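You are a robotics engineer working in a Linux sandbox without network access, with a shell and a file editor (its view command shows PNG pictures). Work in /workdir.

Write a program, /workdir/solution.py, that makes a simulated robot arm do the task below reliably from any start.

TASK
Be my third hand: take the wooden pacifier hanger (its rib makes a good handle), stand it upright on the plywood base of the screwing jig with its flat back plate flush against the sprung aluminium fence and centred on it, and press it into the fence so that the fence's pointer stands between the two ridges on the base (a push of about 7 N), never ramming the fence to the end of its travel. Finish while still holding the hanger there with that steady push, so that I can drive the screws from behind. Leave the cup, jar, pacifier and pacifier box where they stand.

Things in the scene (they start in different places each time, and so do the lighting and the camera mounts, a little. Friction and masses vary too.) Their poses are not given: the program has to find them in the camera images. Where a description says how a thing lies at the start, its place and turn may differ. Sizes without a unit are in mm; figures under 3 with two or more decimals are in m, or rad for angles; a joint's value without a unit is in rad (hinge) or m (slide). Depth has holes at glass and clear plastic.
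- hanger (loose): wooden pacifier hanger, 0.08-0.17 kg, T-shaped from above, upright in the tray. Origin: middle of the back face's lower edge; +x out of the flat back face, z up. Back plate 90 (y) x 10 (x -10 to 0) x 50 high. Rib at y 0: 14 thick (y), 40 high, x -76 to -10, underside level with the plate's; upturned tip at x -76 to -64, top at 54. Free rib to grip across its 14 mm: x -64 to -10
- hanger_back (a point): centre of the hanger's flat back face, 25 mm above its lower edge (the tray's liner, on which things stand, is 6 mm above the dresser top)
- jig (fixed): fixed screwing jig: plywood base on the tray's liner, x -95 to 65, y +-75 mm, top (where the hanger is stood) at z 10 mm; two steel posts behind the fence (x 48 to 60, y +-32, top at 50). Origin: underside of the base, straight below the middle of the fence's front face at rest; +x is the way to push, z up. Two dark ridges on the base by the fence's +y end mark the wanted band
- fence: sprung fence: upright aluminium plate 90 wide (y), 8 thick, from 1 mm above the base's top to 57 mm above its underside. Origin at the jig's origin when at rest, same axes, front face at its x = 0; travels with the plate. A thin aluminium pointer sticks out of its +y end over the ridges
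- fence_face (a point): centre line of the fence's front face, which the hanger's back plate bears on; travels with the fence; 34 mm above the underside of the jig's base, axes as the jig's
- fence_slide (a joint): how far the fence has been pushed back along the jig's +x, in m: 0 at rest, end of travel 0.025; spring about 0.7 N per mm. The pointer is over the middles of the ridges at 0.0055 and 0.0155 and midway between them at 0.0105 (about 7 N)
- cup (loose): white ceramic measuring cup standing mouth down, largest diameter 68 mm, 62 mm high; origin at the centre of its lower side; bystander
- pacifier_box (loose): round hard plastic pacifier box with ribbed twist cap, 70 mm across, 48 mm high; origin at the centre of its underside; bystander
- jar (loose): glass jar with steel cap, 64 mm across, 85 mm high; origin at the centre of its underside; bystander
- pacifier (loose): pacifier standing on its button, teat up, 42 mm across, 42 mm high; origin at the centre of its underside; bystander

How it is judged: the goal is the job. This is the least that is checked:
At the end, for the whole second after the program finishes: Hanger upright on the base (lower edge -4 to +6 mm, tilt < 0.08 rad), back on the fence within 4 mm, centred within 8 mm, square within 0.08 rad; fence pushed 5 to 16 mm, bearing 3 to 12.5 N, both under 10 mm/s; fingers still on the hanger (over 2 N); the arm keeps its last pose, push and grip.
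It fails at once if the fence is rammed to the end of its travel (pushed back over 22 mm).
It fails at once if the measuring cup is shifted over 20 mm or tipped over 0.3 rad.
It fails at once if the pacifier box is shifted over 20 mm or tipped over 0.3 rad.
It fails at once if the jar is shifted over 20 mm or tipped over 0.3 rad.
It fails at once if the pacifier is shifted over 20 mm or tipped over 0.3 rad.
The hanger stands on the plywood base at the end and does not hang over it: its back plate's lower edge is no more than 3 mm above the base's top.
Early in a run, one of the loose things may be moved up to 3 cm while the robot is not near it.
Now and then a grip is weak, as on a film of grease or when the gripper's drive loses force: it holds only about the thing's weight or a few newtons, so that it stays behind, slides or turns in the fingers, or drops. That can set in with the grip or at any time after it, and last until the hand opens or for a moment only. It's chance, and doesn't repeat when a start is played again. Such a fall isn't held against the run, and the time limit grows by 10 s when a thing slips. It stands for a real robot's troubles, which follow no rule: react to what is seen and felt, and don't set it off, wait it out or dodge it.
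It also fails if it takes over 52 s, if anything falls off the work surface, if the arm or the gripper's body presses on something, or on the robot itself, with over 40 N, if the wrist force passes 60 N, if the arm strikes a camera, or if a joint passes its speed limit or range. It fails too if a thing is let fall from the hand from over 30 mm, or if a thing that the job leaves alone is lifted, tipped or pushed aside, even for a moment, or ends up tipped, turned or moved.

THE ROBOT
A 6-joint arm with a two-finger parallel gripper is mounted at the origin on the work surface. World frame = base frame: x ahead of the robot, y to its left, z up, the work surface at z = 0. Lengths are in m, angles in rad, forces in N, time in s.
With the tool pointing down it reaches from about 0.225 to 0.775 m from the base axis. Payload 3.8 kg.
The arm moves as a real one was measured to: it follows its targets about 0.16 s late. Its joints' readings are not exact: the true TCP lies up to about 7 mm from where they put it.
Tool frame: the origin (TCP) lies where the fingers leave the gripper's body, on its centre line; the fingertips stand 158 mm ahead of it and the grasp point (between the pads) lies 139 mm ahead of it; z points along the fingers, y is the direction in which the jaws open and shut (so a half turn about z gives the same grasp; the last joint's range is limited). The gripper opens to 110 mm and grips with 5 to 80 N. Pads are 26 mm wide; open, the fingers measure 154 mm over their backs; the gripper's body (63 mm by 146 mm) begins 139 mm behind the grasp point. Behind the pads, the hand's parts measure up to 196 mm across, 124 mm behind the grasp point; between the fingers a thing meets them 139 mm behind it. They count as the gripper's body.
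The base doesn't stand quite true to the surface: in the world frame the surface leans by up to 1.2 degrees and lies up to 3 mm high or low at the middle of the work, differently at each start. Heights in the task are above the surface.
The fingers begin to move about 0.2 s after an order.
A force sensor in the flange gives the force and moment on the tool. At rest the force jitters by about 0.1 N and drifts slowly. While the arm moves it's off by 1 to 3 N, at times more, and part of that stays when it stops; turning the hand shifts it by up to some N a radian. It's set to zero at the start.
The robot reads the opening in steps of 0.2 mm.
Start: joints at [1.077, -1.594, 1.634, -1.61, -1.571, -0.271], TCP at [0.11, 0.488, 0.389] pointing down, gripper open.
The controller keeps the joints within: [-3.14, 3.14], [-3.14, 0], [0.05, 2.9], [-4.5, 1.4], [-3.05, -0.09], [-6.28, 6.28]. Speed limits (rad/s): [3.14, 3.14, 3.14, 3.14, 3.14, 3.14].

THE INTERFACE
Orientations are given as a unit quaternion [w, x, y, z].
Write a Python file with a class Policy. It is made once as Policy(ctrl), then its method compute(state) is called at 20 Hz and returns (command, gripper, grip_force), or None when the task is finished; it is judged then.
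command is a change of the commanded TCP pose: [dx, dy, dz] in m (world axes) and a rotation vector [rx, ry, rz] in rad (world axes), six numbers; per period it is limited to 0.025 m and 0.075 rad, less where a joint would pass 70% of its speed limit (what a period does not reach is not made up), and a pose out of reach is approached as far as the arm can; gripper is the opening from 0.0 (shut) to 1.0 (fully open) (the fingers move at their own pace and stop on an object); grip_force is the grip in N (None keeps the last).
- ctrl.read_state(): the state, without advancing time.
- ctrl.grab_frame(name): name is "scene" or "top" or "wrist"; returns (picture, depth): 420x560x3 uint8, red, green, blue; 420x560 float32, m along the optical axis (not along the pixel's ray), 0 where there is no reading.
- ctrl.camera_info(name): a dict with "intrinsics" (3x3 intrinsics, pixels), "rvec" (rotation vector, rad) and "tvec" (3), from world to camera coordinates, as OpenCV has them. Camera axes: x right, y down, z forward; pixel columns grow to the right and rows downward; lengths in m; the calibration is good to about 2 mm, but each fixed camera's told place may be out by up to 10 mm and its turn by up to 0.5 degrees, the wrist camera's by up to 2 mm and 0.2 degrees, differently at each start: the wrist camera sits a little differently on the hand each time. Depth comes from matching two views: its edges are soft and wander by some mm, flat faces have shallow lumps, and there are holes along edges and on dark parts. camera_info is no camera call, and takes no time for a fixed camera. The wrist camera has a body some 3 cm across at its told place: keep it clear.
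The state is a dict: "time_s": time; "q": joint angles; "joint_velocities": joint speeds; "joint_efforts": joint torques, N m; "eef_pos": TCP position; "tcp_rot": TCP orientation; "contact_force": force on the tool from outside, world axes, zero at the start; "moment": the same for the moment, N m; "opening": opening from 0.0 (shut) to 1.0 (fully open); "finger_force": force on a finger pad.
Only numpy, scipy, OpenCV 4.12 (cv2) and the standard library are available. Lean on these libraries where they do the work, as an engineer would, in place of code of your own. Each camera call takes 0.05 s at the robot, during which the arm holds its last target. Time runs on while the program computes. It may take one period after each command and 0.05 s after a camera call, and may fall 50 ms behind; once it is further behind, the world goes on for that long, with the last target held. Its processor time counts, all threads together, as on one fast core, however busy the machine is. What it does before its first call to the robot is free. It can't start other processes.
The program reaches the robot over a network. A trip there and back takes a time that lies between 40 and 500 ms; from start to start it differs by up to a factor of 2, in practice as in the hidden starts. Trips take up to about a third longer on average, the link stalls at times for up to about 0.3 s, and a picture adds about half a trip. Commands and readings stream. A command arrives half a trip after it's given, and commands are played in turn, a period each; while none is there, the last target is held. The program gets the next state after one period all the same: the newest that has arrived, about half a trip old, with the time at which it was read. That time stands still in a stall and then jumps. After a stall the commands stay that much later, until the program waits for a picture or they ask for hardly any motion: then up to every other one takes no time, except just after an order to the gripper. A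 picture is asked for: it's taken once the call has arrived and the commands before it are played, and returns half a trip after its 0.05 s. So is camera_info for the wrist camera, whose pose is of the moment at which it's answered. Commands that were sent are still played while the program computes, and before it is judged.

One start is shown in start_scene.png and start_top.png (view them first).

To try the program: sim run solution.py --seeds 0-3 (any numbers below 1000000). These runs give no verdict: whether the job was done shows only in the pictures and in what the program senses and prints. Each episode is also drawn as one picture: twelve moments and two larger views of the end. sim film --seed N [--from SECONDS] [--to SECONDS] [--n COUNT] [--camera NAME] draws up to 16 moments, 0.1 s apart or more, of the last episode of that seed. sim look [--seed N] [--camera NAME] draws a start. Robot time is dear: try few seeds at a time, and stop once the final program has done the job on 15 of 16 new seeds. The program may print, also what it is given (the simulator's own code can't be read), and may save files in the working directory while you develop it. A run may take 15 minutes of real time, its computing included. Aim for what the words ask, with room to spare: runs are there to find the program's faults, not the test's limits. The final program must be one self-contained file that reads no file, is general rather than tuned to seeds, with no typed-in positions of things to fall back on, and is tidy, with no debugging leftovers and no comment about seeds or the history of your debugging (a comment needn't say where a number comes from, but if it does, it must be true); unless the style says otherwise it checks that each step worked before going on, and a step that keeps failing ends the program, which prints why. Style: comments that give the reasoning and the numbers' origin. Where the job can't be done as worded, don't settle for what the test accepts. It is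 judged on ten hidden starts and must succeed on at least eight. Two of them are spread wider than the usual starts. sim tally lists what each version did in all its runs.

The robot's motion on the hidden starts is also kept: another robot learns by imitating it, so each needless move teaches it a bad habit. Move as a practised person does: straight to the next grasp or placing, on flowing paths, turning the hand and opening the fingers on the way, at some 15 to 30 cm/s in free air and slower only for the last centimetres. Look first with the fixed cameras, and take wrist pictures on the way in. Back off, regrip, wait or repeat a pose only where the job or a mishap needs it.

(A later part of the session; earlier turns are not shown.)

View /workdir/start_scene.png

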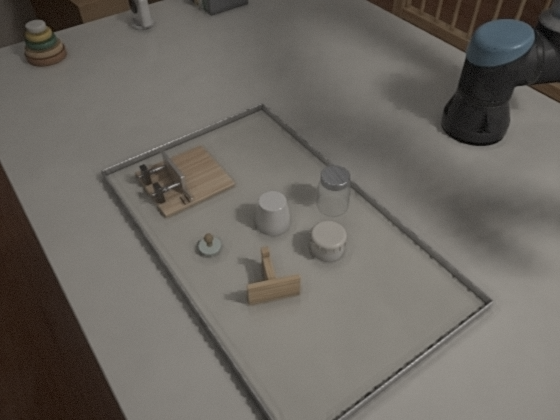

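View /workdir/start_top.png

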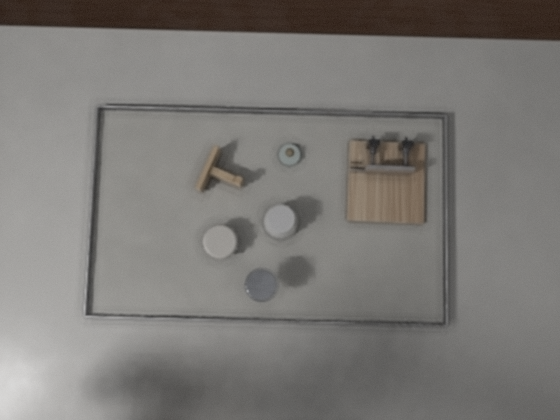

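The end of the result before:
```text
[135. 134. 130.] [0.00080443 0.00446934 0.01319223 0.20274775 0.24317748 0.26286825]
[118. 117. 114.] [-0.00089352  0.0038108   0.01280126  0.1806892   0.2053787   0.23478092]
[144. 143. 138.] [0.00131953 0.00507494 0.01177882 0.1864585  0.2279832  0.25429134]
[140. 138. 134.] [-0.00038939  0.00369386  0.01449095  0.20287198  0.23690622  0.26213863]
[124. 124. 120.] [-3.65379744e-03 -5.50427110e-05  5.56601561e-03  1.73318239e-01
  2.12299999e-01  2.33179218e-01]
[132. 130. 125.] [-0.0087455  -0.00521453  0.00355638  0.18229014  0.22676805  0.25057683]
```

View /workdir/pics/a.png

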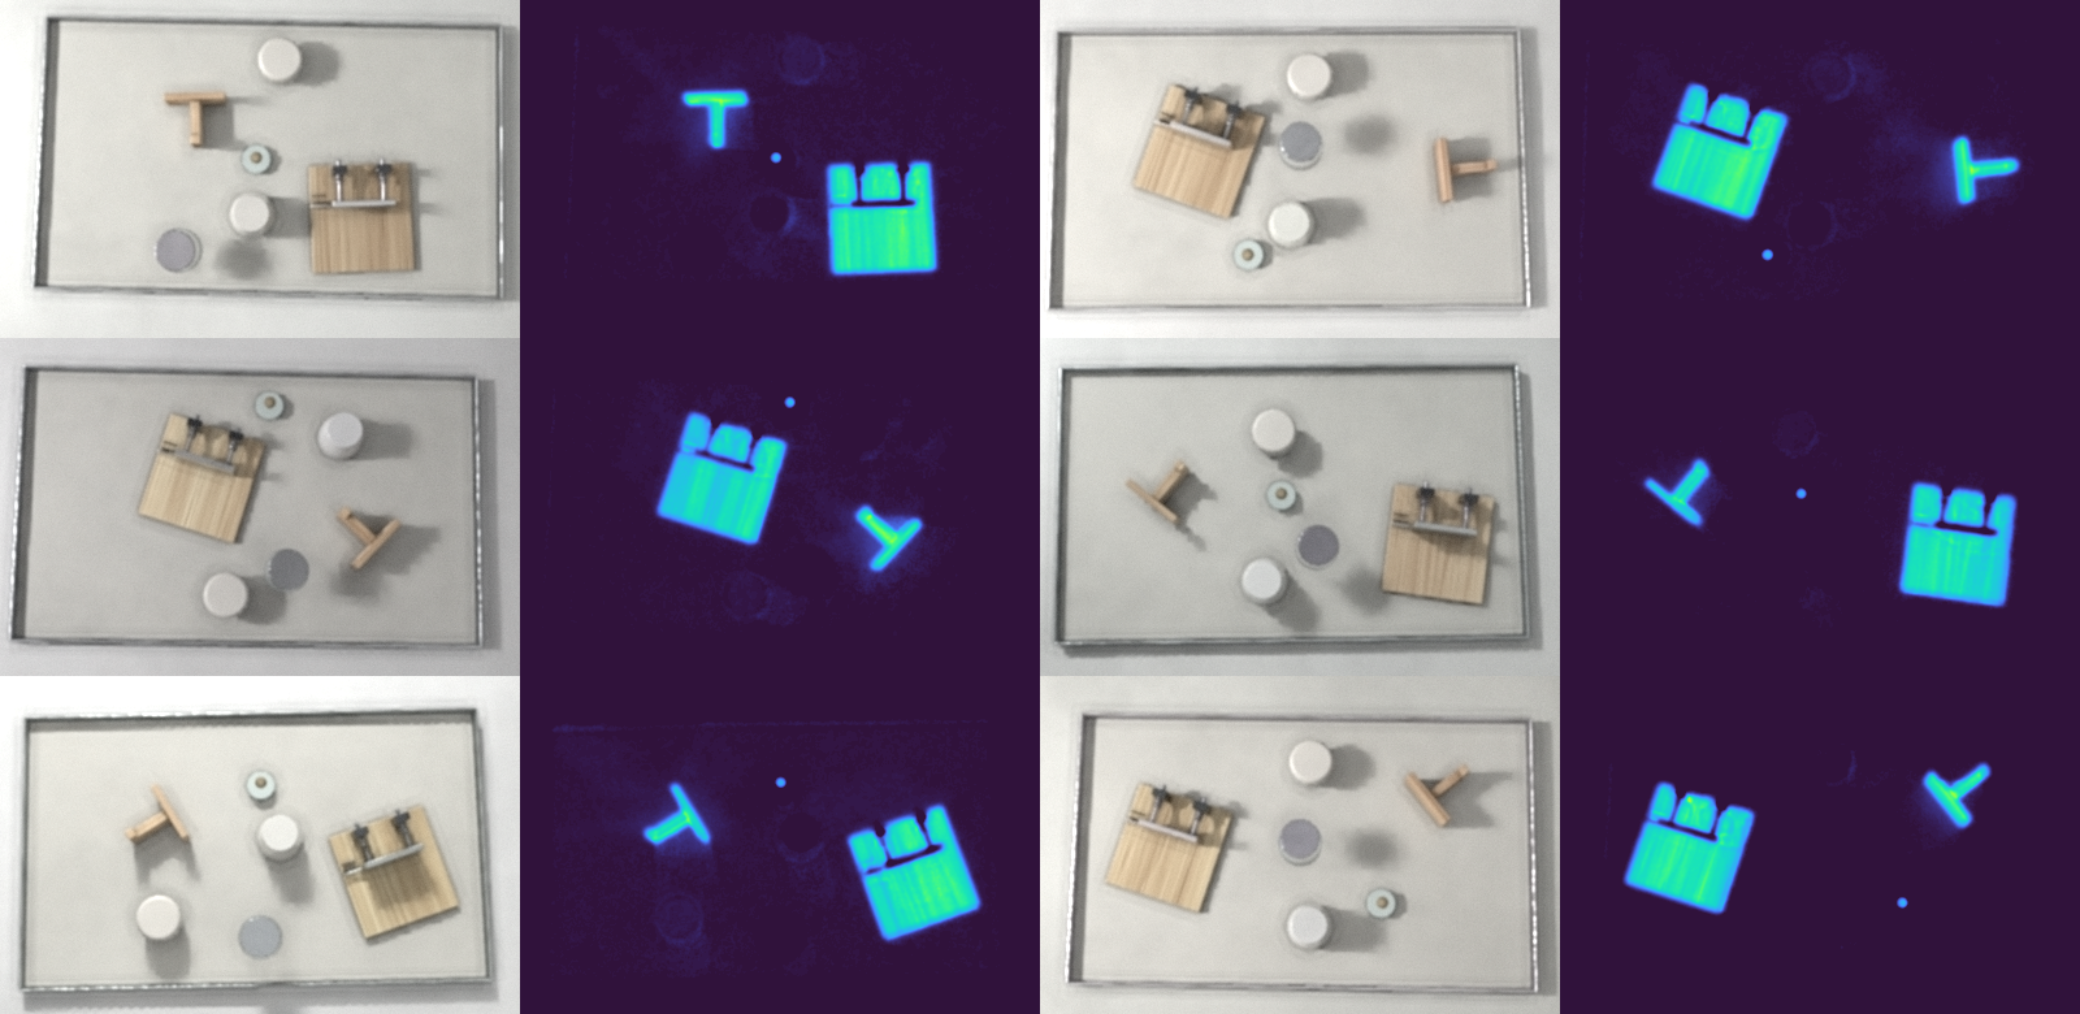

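```bash
cd /workdir; cat > dev/explore.py <<'E'
import numpy as np, pickle, os, cv2
from scipy.spatial.transform import Rotation as Rot
from scipy.optimize import least_squares
def cloud(fr,info):
    im,d=fr;K=info['intrinsics'];R=Rot.from_rotvec(info['rvec']).as_matrix();t=info['tvec']
    v,u=np.mgrid[:420,:560]
    P=np.stack([(u-K[0,2])/K[0,0]*d,(v-K[1,2])/K[1,1]*d,d],-1)
    return (P-t)@R
def warm(im):
    im=im.astype('f4');ref=np.median(im[::4,::4].reshape(-1,3),0);n=cv2.GaussianBlur(im,(0,0),.7)/ref
    return (n[...,0]-n[...,2])/(n.sum(-1)/3+.05)
def plane(P):
    A=np.c_[P[:,:2],np.ones(len(P))];c=np.array([0,0,np.median(P[:,2])])
    for tol in (.02,.01,.005,.003,.003):
        m=abs(P[:,2]-A@c)<tol;c=np.linalg.lstsq(A[m],P[m,2],rcond=None)[0]
    return c
def R2(a): return np.array([[np.cos(a),-np.sin(a)],[np.sin(a),np.cos(a)]])
def sd(p,b):
    q=np.maximum(np.array(b[:2])-p,p-np.array(b[2:]));return np.linalg.norm(np.maximum(q,0),axis=1)
def fitT(p):
    f=lambda x:(lambda q:np.minimum(sd(q,(-.007,-.04,-.003,.04)),sd(q,(-.072,-.003,-.005,.003))))((p-x[:2])@R2(x[2]))
    c=p.mean(0);x=min(([*(c+R2(a)@[.024,0]),a] for a in np.arange(0,6.28,.1)),key=lambda x:(f(np.array(x))**2).sum())
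    return least_squares(f,x,x_scale=[.01,.01,.3]).x
def coarse(fr,info):
    W=cloud(fr,info);ok=(fr[1]>0)&(abs(W[...,2])<.12)
    m=ok&(abs(W[...,0]-.5)<.17)&(abs(W[...,1])<.3)
    c=plane(W[m][::7]);H=W[...,2]-W[...,:2]@c[:2]-c[2]
    w=cv2.morphologyEx(((warm(fr[0])>.11)&ok).astype('u1'),cv2.MORPH_CLOSE,np.ones((3,3)))
    n,L,S,_=cv2.connectedComponentsWithStats(w)
    for i in range(1,n):
        m=(L==i)&ok
        if S[i,4]>3000 and H[m].mean()>0:
            r=cv2.minAreaRect(W[m][:,:2].astype('f4'));ce=np.array(r[0])
            t=W[ok&(H>.03)&(np.linalg.norm(W[...,:2]-ce,axis=-1)<.075)][:,:2].mean(0)-ce
            a=max(np.radians(r[2])+np.arange(4)*np.pi/2,key=lambda a:t@[np.cos(a),np.sin(a)])
            a=(a+np.pi)%(2*np.pi)-np.pi
            J=np.r_[ce+R2(a)@[.015,0],a]
        elif 300<S[i,4]<1500 and H[m].mean()>.015:
            T=fitT(W[m&(H>.02)][:,:2])
    return T,J,c
class Policy:
    def __init__(s,c):
        s.c=c;s.st=c.read_state();s.p=s.st['eef_pos'].copy();s.R=Rot.from_quat(s.st['tcp_rot'],scalar_first=True)
        x=s.R.apply([1,0,0]);s.yaw=np.arctan2(x[1],x[0]);s.g=1.;s.f=30;s.log=[];s.pics={};s.tag='';s.gen=s.run()
    def pic(s,name,cam='wrist'):
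        fr=s.c.grab_frame(cam);i=s.c.camera_info(cam);s.pics[name]=(fr,i,s.c.read_state());return fr,i
    def step(s,p,yaw):
        R=Rot.from_euler('z',yaw)*Rot.from_euler('x',np.pi)
        d=np.r_[p-s.p,(R*s.R.inv()).as_rotvec()];s.p=p.copy();s.R=R;s.yaw=yaw
        yield d
    def move(s,p,yaw,v=.2):
        p=np.array(p)+[0,0,.139];p0=s.p.copy();y0=s.yaw
        n=int(max(np.linalg.norm(p-p0)/v,abs(yaw-y0)/.8,.4)/.05)
        for k in range(1,n+1):
            u=k/n;u=u*u*(3-2*u);yield from s.step(p0+u*(p-p0),y0+u*(yaw-y0))
    def wait(s,t):
        for _ in range(int(t/.05)): yield np.zeros(6)
    def run(s):
        T,J,c=coarse(*s.pic('top','top'));print(T,J,c)
        yj=J[2]-np.pi;yh=yj+(T[2]-J[2]+np.pi)%(2*np.pi)-np.pi
        s.g=.42;s.tag='go'
        g=T[:2]+R2(T[2])@[-.03,0]
        yield from s.move([*g,.14],yh);yield from s.wait(.4)
        fr,i=s.pic('h1');W=cloud(fr,i);ok=(fr[1]>0)
        c=plane(W[ok&(W[...,2]<.03)][::7]);H=W[...,2]-W[...,:2]@c[:2]-c[2]
        T=fitT(W[ok&(warm(fr[0])>.15)&(H>.033)&(H<.06)&(np.linalg.norm(W[...,:2]-g,axis=-1)<.08)][::3,:2]);print(T,c)
        yh=yj+(T[2]-J[2]+np.pi)%(2*np.pi)-np.pi;g=T[:2]+R2(T[2])@[-.031,0];z=c@[*g,1]
        yield from s.move([*g,z+.09],yh);yield from s.wait(.4);s.pic('h2')
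        s.tag='down';yield from s.move([*g,z+.028],yh,.08);yield from s.wait(.4);s.pic('h3')
        s.tag='close';s.g=0;yield from s.wait(1.2);s.pic('h4')
        s.tag='lift';yield from s.move([*g,z+.14],yh);yield from s.wait(.4);s.pic('h5')
        g=J[:2]+R2(J[2])@[-.031-.02,0]
        s.tag='carry';yield from s.move([*g,z+.14],yj);yield from s.wait(.4);s.pic('j1');s.pic('top2','top');s.pic('sc2','scene')
        s.tag='lower';yield from s.move([*g,z+.085],yj);yield from s.wait(.4);fr,i=s.pic('j2')
        W=cloud(fr,i);q=(W[...,:2]-J[:2])@R2(J[2])
        m=(fr[1]>0)&(abs(q[...,1])<.07)&(abs(q[...,0]+.015)<.075)&(warm(fr[0])>.0)&(W[...,2]<.035)
        c=plane(W[m]);zb=c@[*g,1];print('base',c,zb,z)
        yield from s.move([*g,zb+.028+.007],yj,.08);yield from s.wait(.4);s.pic('j3')
        f0=s.st['contact_force'].copy();s.tag='touch'
        for k in range(80):
            yield from s.step(s.p-[0,0,.0002],yj)
            if s.st['contact_force'][2]-f0[2]>3:break
        s.tag='rest';yield from s.wait(.6)
        s.tag='unload'
        for k in range(30):
            if s.st['contact_force'][2]-f0[2]<2.5:break
            yield from s.step(s.p+[0,0,.0001],yj)
        yield from s.wait(.4);s.pic('j4')
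        s.tag='push';u=np.r_[R2(J[2])[:,0],0];s.u=u
        for k in range(90):
            yield from s.step(s.p+u*.0005,yj)
            if -(s.st['contact_force']-f0)@u>6:break
        s.tag='hold';yield from s.wait(1);s.pic('j5')
        pickle.dump(dict(pics=s.pics,log=s.log,J=J,T=T),open('/workdir/data/e_%d.pkl'%round(J[1]*1000),'wb'))
    def compute(s,st):
        s.st=st;s.log.append((s.tag,s.p.copy(),st))
        d=next(s.gen,None)
        return None if d is None else (d,s.g,s.f)
E
sim run dev/explore.py --seeds 0-1; ls data pics
```

```text
seed 0: ran (25.89 s, 0.06 s of it while the program computed)
  peaks (forces smoothed over 0.04 s; joint_speed as a share of its limit): {'wrist_N': 7.76, 'joint_speed': 0.52}
  printed:
    [ 0.57506446 -0.22150499  1.6100714 ] [ 0.62309927  0.12746401 -0.34200688] [ 0.01264799  0.01537109 -0.00106964]
    [ 0.56508943 -0.23954883  1.65329102] [-0.01521294  0.03245597  0.02066626]
    base [-0.01257559  0.01669267  0.02415511] 0.019336712194961143 0.003253216739772545
seed 1: ran (23.5 s, 0.06 s of it while the program computed)
  peaks (forces smoothed over 0.04 s; joint_speed as a share of its limit): {'wrist_N': 9.69, 'joint_speed': 0.53}
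  printed:
    [0.62166178 0.13265546 5.25427009] [ 0.54109604 -0.19264688  0.31029142] [-0.01464009  0.00421749  0.00672088]
    [0.64789455 0.10555168 5.24955038] [-0.02736242  0.00100659  0.01933151]
    base [-0.0276674   0.00659418  0.03034402] 0.015343912720875206 0.002170653168167242
seed 0 drawn, picture: /workdir/pics/film_8_0.png
seed 1 drawn, picture: /workdir/pics/film_8_1.png
2 run
data:
e_-193.pkl
e_127.pkl
p0_871.pkl
p1_868.pkl
p2_870.pkl
p3_867.pkl
p4_1402.pkl
p5_1399.pkl

pics:
a.png
b.png
film_8_0.png
film_8_1.png
w.png
```

View /workdir/pics/film_8_0.png

```bash
cd /workdir; cat > dev/v3.py <<'E'
import pickle,sys,cv2,numpy as np
sys.path.insert(0,'dev');from explore import *
np.set_printoptions(precision=4,suppress=True,linewidth=200)
for k,f in enumerate(['data/e_127.pkl','data/e_-193.pkl']):
    d=pickle.load(open(f,'rb'));t=[]
    for n in ['h1','h2','h4','h5','j1','j2','j4','j5']:
        fr,i,st=d['pics'][n];W=cloud(fr,i)
        z=cv2.applyColorMap(np.clip((W[...,2]+.01)/.11*255,0,255).astype('u1'),cv2.COLORMAP_TURBO);z[fr[1]==0]=0
        t.append(np.hstack([fr[0][...,::-1],z]))
    cv2.imwrite('pics/e%d.png'%k,np.hstack([np.vstack(t[:4]),np.vstack(t[4:])]))
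    if k==0:
      for j,(tag,p,st) in enumerate(d['log']):
        if tag in('close','touch','rest','unload','hold') and j%2==0 or j%4==0 and tag!='go':print(tag,'%.2f'%st['time_s'],(p*1e3).round(1),((st['eef_pos']-p)*1e3).round(1),st['contact_force'].round(1),st['moment'].round(2),round(st['opening']*110,1),round(st['finger_force'],1))
E
python3 dev/v3.py
```

View /workdir/pics/e0.png

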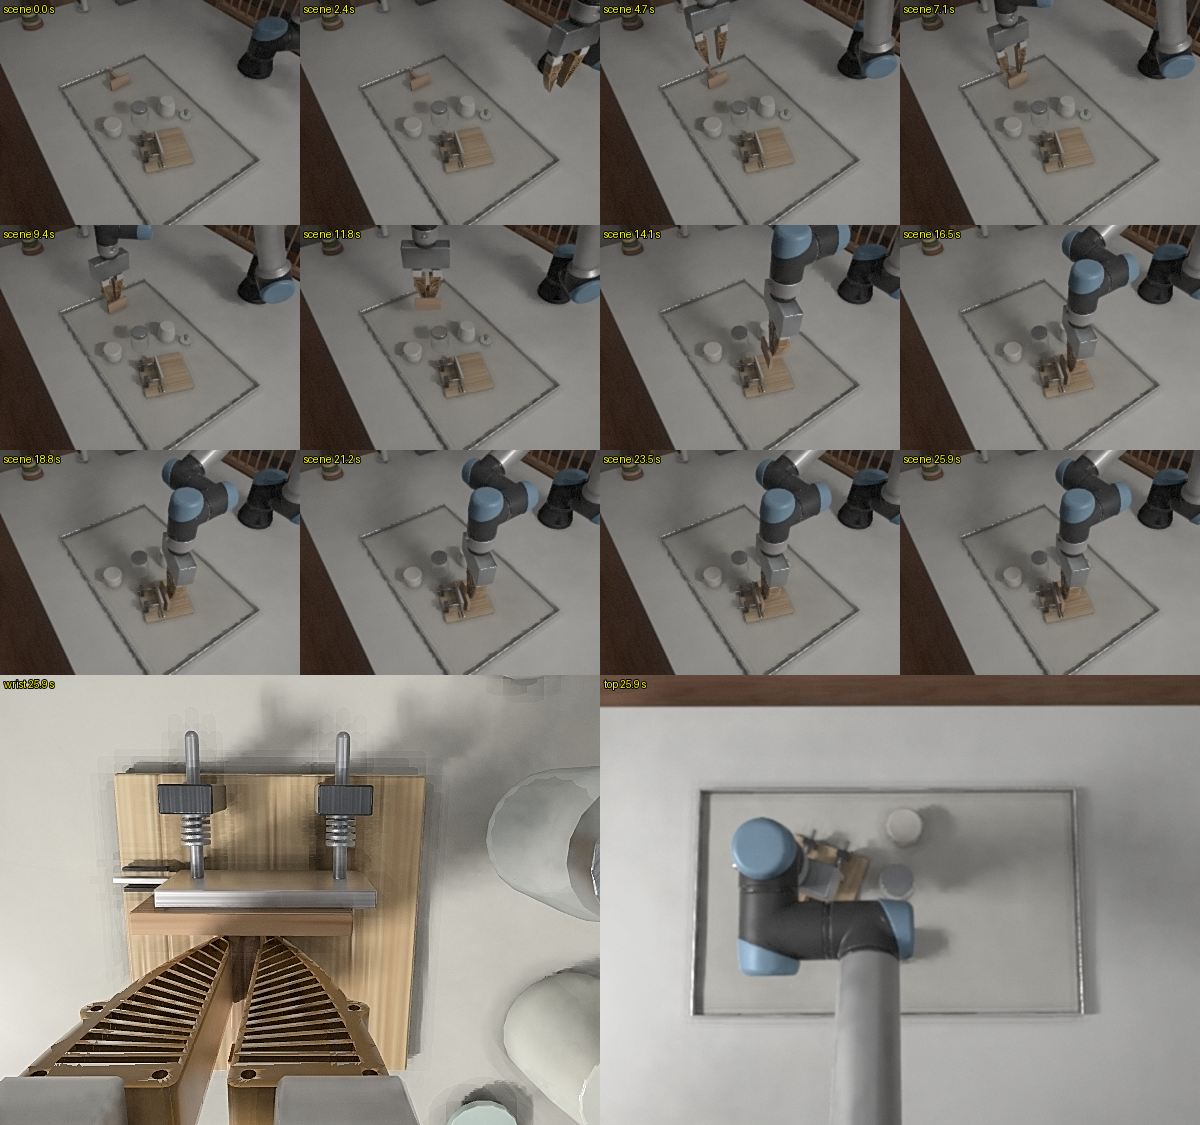

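```text
 0.00 [110.5 487.6 388.9] [0. 0. 0.] [0. 0. 0.] [-0. -0.  0.] 110.0 0.0
down 6.62 [ 567.6 -270.4  221.4] [ 0.  -0.  10.8] [-3.4  0.7  0.1] [0.08 0.11 0.  ] 46.2 0.0
down 6.83 [ 567.6 -270.4  198.2] [ 0.1 -0.  26.5] [-3.2  0.   0.6] [ 0.02  0.12 -0.01] 46.2 0.0
down 7.03 [ 567.6 -270.4  176.7] [ 0.1 -0.1 28.3] [-2.7 -0.8  0.2] [ 0.04  0.13 -0.01] 46.2 0.0
down 7.23 [ 567.6 -270.4  170.3] [ 0.  -0.  12.6] [-3.1  1.3 -0.8] [ 0.06  0.11 -0.  ] 46.2 0.0
down 7.43 [ 567.6 -270.4  170.3] [-0.   0.   1.5] [-3.3  0.1 -0.5] [ 0.04  0.12 -0.02] 46.2 0.0
close 7.94 [ 567.6 -270.4  170.3] [-0.  0.  0.] [-2.7  0.7 -0.1] [ 0.06  0.08 -0.01] 46.2 0.0
close 8.04 [ 567.6 -270.4  170.3] [ 0. -0.  0.] [-2.9  0.7 -0.1] [0.06 0.11 0.01] 46.2 0.0
close 8.14 [ 567.6 -270.4  170.3] [-0.  0. -0.] [-2.7  0.6  0.1] [0.06 0.1  0.03] 46.2 0.0
close 8.24 [ 567.6 -270.4  170.3] [ 0. -0. -0.] [-2.8  0.6  0. ] [0.08 0.1  0.  ] 37.2 0.0
close 8.34 [ 567.6 -270.4  170.3] [ 0. -0.  0.] [-2.8  0.5  0.4] [ 0.08  0.18 -0.01] 12.1 30.0
close 8.45 [ 567.6 -270.4  170.3] [0. 0. 0.] [-2.6  0.6  0.3] [ 0.06  0.12 -0.01] 12.1 30.0
close 8.54 [ 567.6 -270.4  170.3] [ 0.  0. -0.] [-2.6  0.5  0.2] [ 0.04  0.13 -0.01] 12.1 30.0
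close 8.64 [ 567.6 -270.4  170.3] [-0. -0. -0.] [-2.8  0.4  0. ] [0.03 0.14 0.01] 12.1 30.0
close 8.75 [ 567.6 -270.4  170.3] [-0.  0.  0.] [-2.8  0.4 -0.1] [ 0.06  0.12 -0.02] 12.1 30.0
close 8.84 [ 567.6 -270.4  170.3] [-0. -0.  0.] [-2.6  0.4  0.1] [ 0.04  0.11 -0.02] 12.1 30.0
close 8.94 [ 567.6 -270.4  170.3] [0. 0. 0.] [-2.5  0.3  0. ] [0.06 0.12 0.01] 12.1 30.0
close 9.04 [ 567.6 -270.4  170.3] [-0.  0. -0.] [-2.7  0.5  0.1] [0.04 0.14 0.  ] 12.1 30.0
lift 9.45 [ 567.6 -270.4  180. ] [ 0.   0.  -9.8] [-2.7  0.4 -0. ] [0.05 0.13 0.  ] 12.1 30.0
lift 9.64 [ 567.6 -270.4  233.9] [ -0.2   0.1 -59.3] [-2.3 -1.  -3.3] [ 0.02  0.12 -0.01] 12.1 30.0
lift 9.86 [ 567.6 -270.4  279.6] [  0.2  -0.2 -64.5] [-4.4 -0.1 -3.1] [ 0.05  0.13 -0.01] 12.1 30.0
lift 10.05 [ 567.6 -270.4  282.3] [  0.5  -0.4 -18.5] [-3.4  1.7 -0.6] [0.06 0.13 0.  ] 12.1 30.0
lift 10.26 [ 567.6 -270.4  282.3] [ 0.1 -0.  -1.6] [-3.9  0.1 -2.4] [ 0.03  0.14 -0.01] 12.1 30.0
carry 10.77 [ 567.7 -266.   282.3] [-0.1 -4.4 -0.2] [-3.4  0.3 -2.2] [ 0.04  0.13 -0.01] 12.1 30.0
carry 10.97 [ 568.1 -247.5  282.3] [ -0.4 -19.8  -0.2] [-2.7 -0.1 -2.5] [-0.01  0.12 -0.01] 12.1 30.0
carry 11.17 [ 568.6 -217.1  282.3] [ -0.6 -35.9  -0.2] [-3.8 -0.3 -2.7] [-0.09  0.11 -0.01] 12.1 30.0
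carry 11.38 [ 569.3 -177.6  282.3] [ -0.7 -47.2  -0.2] [-1.  -1.5 -1.9] [-0.05  0.04 -0.01] 12.1 30.0
carry 11.57 [ 570.1 -131.6  282.3] [ -0.8 -57.7  -0.2] [ 0.1 -0.6 -2.4] [-0.05  0.   -0.  ] 12.1 30.0
carry 11.77 [571.  -82.  282.3] [ -0.8 -63.3  -0.1] [ 2.5 -2.4 -2. ] [-0.04 -0.07  0.02] 12.1 30.0
carry 11.97 [571.9 -31.3 282.3] [ -0.8 -65.4  -0.1] [ 4.9 -3.4 -2.8] [-0.07 -0.14  0.03] 12.1 30.0
carry 12.16 [572.8  17.7 282.3] [ -0.7 -66.2  -0.1] [ 6.4 -4.1 -3.1] [-0.1  -0.18  0.04] 12.1 30.0
carry 12.37 [573.6  62.3 282.3] [ -0.7 -59.2  -0.1] [ 7.6 -5.8 -3. ] [-0.16 -0.24  0.07] 12.1 30.0
carry 12.56 [574.3  99.8 282.3] [ -0.6 -52.6  -0.1] [ 8.1 -6.8 -2. ] [-0.22 -0.24  0.08] 12.1 30.0
carry 12.77 [574.7 127.4 282.3] [ -0.5 -38.8  -0.1] [  7.8 -10.4  -1.8] [-0.24 -0.3   0.1 ] 12.1 30.0
carry 12.97 [575.  142.6 282.3] [ -0.3 -23.3  -0.2] [  8.9 -12.3  -0.6] [-0.31 -0.27  0.12] 12.1 30.0
carry 13.17 [575.1 144.6 282.3] [-0.1 -6.4 -0.2] [  7.3 -12.8  -1.2] [-0.31 -0.23  0.11] 12.1 30.0
carry 13.38 [575.1 144.6 282.3] [-0.1 -0.6 -0.2] [  7.6 -13.4  -1.9] [-0.42 -0.23  0.13] 12.1 30.0
lower 14.28 [575.1 144.6 273.7] [-0.   0.   8.4] [  7.3 -13.6  -1.7] [-0.45 -0.23  0.11] 12.1 30.0
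lower 14.47 [575.1 144.6 235.8] [ 0.1  0.  41.1] [  8.3 -13.4   0.8] [-0.44 -0.25  0.14] 12.1 30.0
lower 14.67 [575.1 144.6 227.3] [ 0.2  0.  19.3] [  7.9 -13.   -1.6] [-0.41 -0.25  0.14] 12.1 30.0
lower 14.86 [575.1 144.6 227.3] [-0.1 -0.   2. ] [  7.6 -13.6  -2.1] [-0.42 -0.25  0.13] 12.1 30.0
lower 15.38 [575.1 144.6 222. ] [-0.1  0.   5.1] [  7.7 -13.4  -1.2] [-0.42 -0.24  0.13] 12.1 30.0
lower 15.58 [575.1 144.6 198.6] [ 0.   0.  24.3] [  8.3 -14.   -0.4] [-0.43 -0.25  0.13] 12.1 30.0
lower 15.78 [575.1 144.6 193.3] [ 0.  0. 11.] [  8.  -12.7  -2.2] [-0.41 -0.24  0.12] 12.1 30.0
lower 15.97 [575.1 144.6 193.3] [-0.1 -0.   0.9] [  7.9 -12.4  -1.8] [-0.39 -0.23  0.12] 12.1 30.0
touch 16.49 [575.1 144.6 192.9] [-0.1  0.   0.2] [  7.8 -13.1  -1.3] [-0.41 -0.23  0.14] 12.1 30.0
touch 16.59 [575.1 144.6 192.5] [-0.1  0.   0.6] [  7.7 -13.1  -1.4] [-0.42 -0.22  0.14] 12.1 30.0
touch 16.69 [575.1 144.6 192.1] [-0.1  0.   0.9] [  7.4 -12.7  -1.4] [-0.4  -0.22  0.13] 12.1 30.0
touch 16.78 [575.1 144.6 191.7] [-0.1  0.   1. ] [  7.6 -13.   -1.5] [-0.42 -0.24  0.12] 12.1 30.0
touch 16.89 [575.1 144.6 191.3] [-0.1  0.   1. ] [  8.2 -13.3  -1.4] [-0.42 -0.24  0.12] 12.1 30.0
touch 16.98 [575.1 144.6 190.9] [-0.1  0.   1. ] [  8.2 -13.3  -1.2] [-0.42 -0.24  0.14] 12.1 30.0
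touch 17.09 [575.1 144.6 190.5] [-0.1  0.   1. ] [  8.  -13.3  -0.8] [-0.4  -0.23  0.13] 12.1 30.0
touch 17.19 [575.1 144.6 190.1] [-0.1  0.   1. ] [  8.  -13.3  -1.2] [-0.41 -0.25  0.12] 12.1 30.0
touch 17.28 [575.1 144.6 189.7] [-0.1  0.   1. ] [  8.  -13.2  -1.3] [-0.42 -0.25  0.13] 12.1 30.0
touch 17.38 [575.1 144.6 189.3] [-0.1  0.   1. ] [  8.1 -13.7  -1.5] [-0.43 -0.24  0.14] 12.1 30.0
touch 17.49 [575.1 144.6 188.9] [-0.1 -0.   1. ] [  7.8 -14.   -1.7] [-0.43 -0.25  0.13] 12.1 30.0
touch 17.58 [575.1 144.6 188.5] [-0.1  0.   1. ] [  7.6 -13.8  -2. ] [-0.44 -0.23  0.12] 12.1 30.0
touch 17.68 [575.1 144.6 188.1] [-0.1 -0.   1.1] [  7.3 -13.8  -2.1] [-0.44 -0.22  0.13] 12.1 30.0
touch 17.78 [575.1 144.6 187.7] [-0.1 -0.   1. ] [  7.3 -13.4  -1.7] [-0.41 -0.21  0.13] 12.1 30.0
touch 17.88 [575.1 144.6 187.3] [-0.1  0.   1. ] [  7.5 -13.1  -1.9] [-0.41 -0.21  0.14] 12.1 30.0
touch 17.98 [575.1 144.6 186.9] [-0.1 -0.   1. ] [  7.5 -13.2  -1.6] [-0.41 -0.23  0.14] 12.1 30.0
touch 18.08 [575.1 144.6 186.5] [-0.1 -0.   1. ] [  8.1 -13.1  -1.5] [-0.4  -0.25  0.13] 12.1 30.0
touch 18.18 [575.1 144.6 186.1] [-0.1 -0.   1. ] [  8.  -13.4  -1.7] [-0.42 -0.25  0.14] 12.1 30.0
touch 18.29 [575.1 144.6 185.7] [-0.1  0.   1. ] [  8.2 -13.4  -1.5] [-0.43 -0.25  0.13] 12.1 30.0
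touch 18.39 [575.1 144.6 185.3] [-0.1  0.   1. ] [  8.  -13.7  -1.3] [-0.43 -0.22  0.14] 12.1 30.0
touch 18.48 [575.1 144.6 184.9] [-0.  -0.   1.1] [  8.2 -13.9  -0.5] [-0.49 -0.29  0.14] 12.1 30.0
touch 18.58 [575.1 144.6 184.5] [ 0.  -0.   1.2] [  8.5 -14.    1. ] [-0.53 -0.33  0.15] 12.1 30.0
touch 18.68 [575.1 144.6 184.1] [ 0.1 -0.   1.3] [  8.4 -13.8   2. ] [-0.58 -0.37  0.12] 12.1 30.0
rest 18.78 [575.1 144.6 184.1] [ 0.1 -0.1  1. ] [  8.7 -13.9   3.2] [-0.62 -0.4   0.15] 12.1 30.0
rest 18.88 [575.1 144.6 184.1] [ 0.2 -0.1  0.8] [  9.2 -14.4   4.4] [-0.7  -0.42  0.14] 12.1 30.0
rest 18.99 [575.1 144.6 184.1] [ 0.3 -0.1  0.6] [  8.5 -14.9   5.9] [-0.72 -0.24  0.12] 12.1 30.0
rest 19.08 [575.1 144.6 184.1] [ 0.3 -0.1  0.6] [  8.2 -14.8   6.5] [-0.75 -0.13  0.13] 12.1 30.0
rest 19.18 [575.1 144.6 184.1] [ 0.2 -0.1  0.6] [  8.1 -15.    6.8] [-0.73 -0.1   0.1 ] 12.1 30.0
unload 19.28 [575.1 144.6 184.2] [ 0.2 -0.1  0.5] [  8.  -14.9   6.7] [-0.74 -0.1   0.11] 12.1 30.0
unload 19.38 [575.1 144.6 184.4] [ 0.2 -0.1  0.3] [  8.1 -14.7   6.8] [-0.74 -0.09  0.11] 12.1 30.0
unload 19.48 [575.1 144.6 184.6] [ 0.2 -0.1  0.1] [  8.6 -14.6   5.4] [-0.74 -0.22  0.13] 12.1 30.0
unload 19.58 [575.1 144.6 184.8] [ 0.2 -0.1 -0. ] [  9.2 -14.4   4.6] [-0.66 -0.33  0.15] 12.1 30.0
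unload 19.68 [575.1 144.6 185. ] [ 0.2 -0.1 -0.1] [  9.  -14.1   4.1] [-0.63 -0.35  0.14] 12.1 30.0
unload 19.78 [575.1 144.6 185.2] [ 0.2 -0.1 -0.2] [  9.2 -13.9   3.6] [-0.58 -0.35  0.15] 12.1 30.0
unload 19.89 [575.1 144.6 185.4] [ 0.1 -0.1 -0.2] [  8.7 -13.9   2.8] [-0.55 -0.33  0.15] 12.1 30.0
unload 19.99 [575.1 144.6 185.6] [ 0.1 -0.  -0.3] [  9.  -13.7   2.2] [-0.51 -0.32  0.14] 12.1 30.0
unload 20.08 [575.1 144.6 185.8] [ 0.1 -0.  -0.4] [  8.5 -13.3   1.5] [-0.47 -0.3   0.14] 12.1 30.0
unload 20.19 [575.1 144.6 186. ] [ 0.1 -0.  -0.4] [  8.7 -13.3   1. ] [-0.44 -0.28  0.13] 12.1 30.0
unload 20.28 [575.1 144.6 186.1] [ 0.  -0.  -0.4] [  8.2 -13.4   0.3] [-0.39 -0.27  0.13] 12.1 30.0
unload 20.38 [575.1 144.6 186.1] [-0.   0.  -0.2] [  8.4 -13.3  -0.4] [-0.38 -0.28  0.13] 12.1 30.0
unload 20.48 [575.1 144.6 186.1] [-0.   0.  -0.1] [  8.5 -13.2  -0.9] [-0.35 -0.3   0.13] 12.1 30.0
unload 20.58 [575.1 144.6 186.1] [-0.   0.  -0.1] [  8.5 -13.1  -0.9] [-0.36 -0.28  0.12] 12.1 30.0
push 20.99 [575.5 144.4 186.1] [-0.5  0.2 -0.1] [  8.6 -13.1  -1.1] [-0.36 -0.28  0.13] 12.1 30.0
push 21.20 [577.4 143.7 186.1] [-2.1  0.7 -0.1] [  7.9 -13.1  -0.7] [-0.39 -0.14  0.13] 12.1 30.0
push 21.40 [579.3 143.1 186.1] [-2.4  0.8 -0.1] [  7.8 -12.6  -0.8] [-0.39 -0.14  0.16] 12.1 30.0
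push 21.60 [581.2 142.4 186.1] [-2.4  0.9 -0.1] [  7.8 -12.9  -1.4] [-0.37 -0.16  0.13] 12.1 30.0
push 21.79 [583.1 141.7 186.1] [-2.5  0.9 -0.1] [  7.6 -12.2  -1.3] [-0.37 -0.16  0.13] 12.1 30.0
push 22.00 [584.9 141.  186.1] [-2.4  0.9 -0.1] [  7.  -12.7  -0.9] [-0.36 -0.14  0.12] 12.1 30.0
push 22.15 [586.8 140.4 186.1] [-3.   1.1 -0.2] [  6.4 -12.3  -1.6] [-0.23  0.1   0.11] 12.1 30.0
push 22.40 [588.7 139.7 186.1] [-2.9  1.1 -0.3] [  5.4 -11.8  -1. ] [-0.12  0.46  0.08] 12.1 30.0
push 22.60 [590.6 139.  186.1] [-3.9  1.4 -0.3] [  4.5 -11.9  -0.9] [-0.09  0.67  0.09] 12.1 30.0
push 22.80 [592.5 138.4 186.1] [-4.1  1.5 -0.4] [  4.  -11.3  -1.1] [0.04 1.02 0.09] 12.1 30.0
push 23.00 [594.4 137.7 186.1] [-4.2  1.6 -0.4] [  2.4 -11.8  -0.1] [0.12 1.42 0.08] 12.1 30.0
hold 23.09 [594.8 137.5 186.1] [-3.9  1.5 -0.4] [  2.1 -11.8  -0.1] [0.17 1.58 0.09] 12.1 30.0
hold 23.19 [594.8 137.5 186.1] [-3.   1.2 -0.5] [  0.9 -11.1  -0.3] [0.24 1.81 0.1 ] 12.1 30.0
hold 23.30 [594.8 137.5 186.1] [-2.   0.8 -0.5] [  0.7 -10.7   0.2] [0.31 2.02 0.09] 12.1 30.0
hold 23.38 [594.8 137.5 186.1] [-1.3  0.6 -0.5] [  0.4 -10.8   0.1] [0.36 2.15 0.08] 12.1 30.0
hold 23.49 [594.8 137.5 186.1] [-0.8  0.4 -0.5] [  0.3 -10.2   0.4] [0.39 2.23 0.09] 12.1 30.0
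hold 23.59 [594.8 137.5 186.1] [-0.7  0.4 -0.6] [  0.4 -10.7   0.4] [0.39 2.25 0.09] 12.1 30.0
hold 23.69 [594.8 137.5 186.1] [-0.7  0.4 -0.6] [ -0.1 -10.9   0.3] [0.4  2.29 0.09] 12.1 30.0
hold 23.79 [594.8 137.5 186.1] [-0.7  0.4 -0.6] [ -0.1 -10.7   0.3] [0.39 2.29 0.08] 12.1 30.0
hold 23.89 [594.8 137.5 186.1] [-0.7  0.4 -0.6] [  0.  -10.7   0.1] [0.39 2.28 0.09] 12.1 30.0
hold 23.99 [594.8 137.5 186.1] [-0.7  0.4 -0.5] [ -0.  -10.8   0.3] [0.39 2.28 0.08] 12.1 30.0
```

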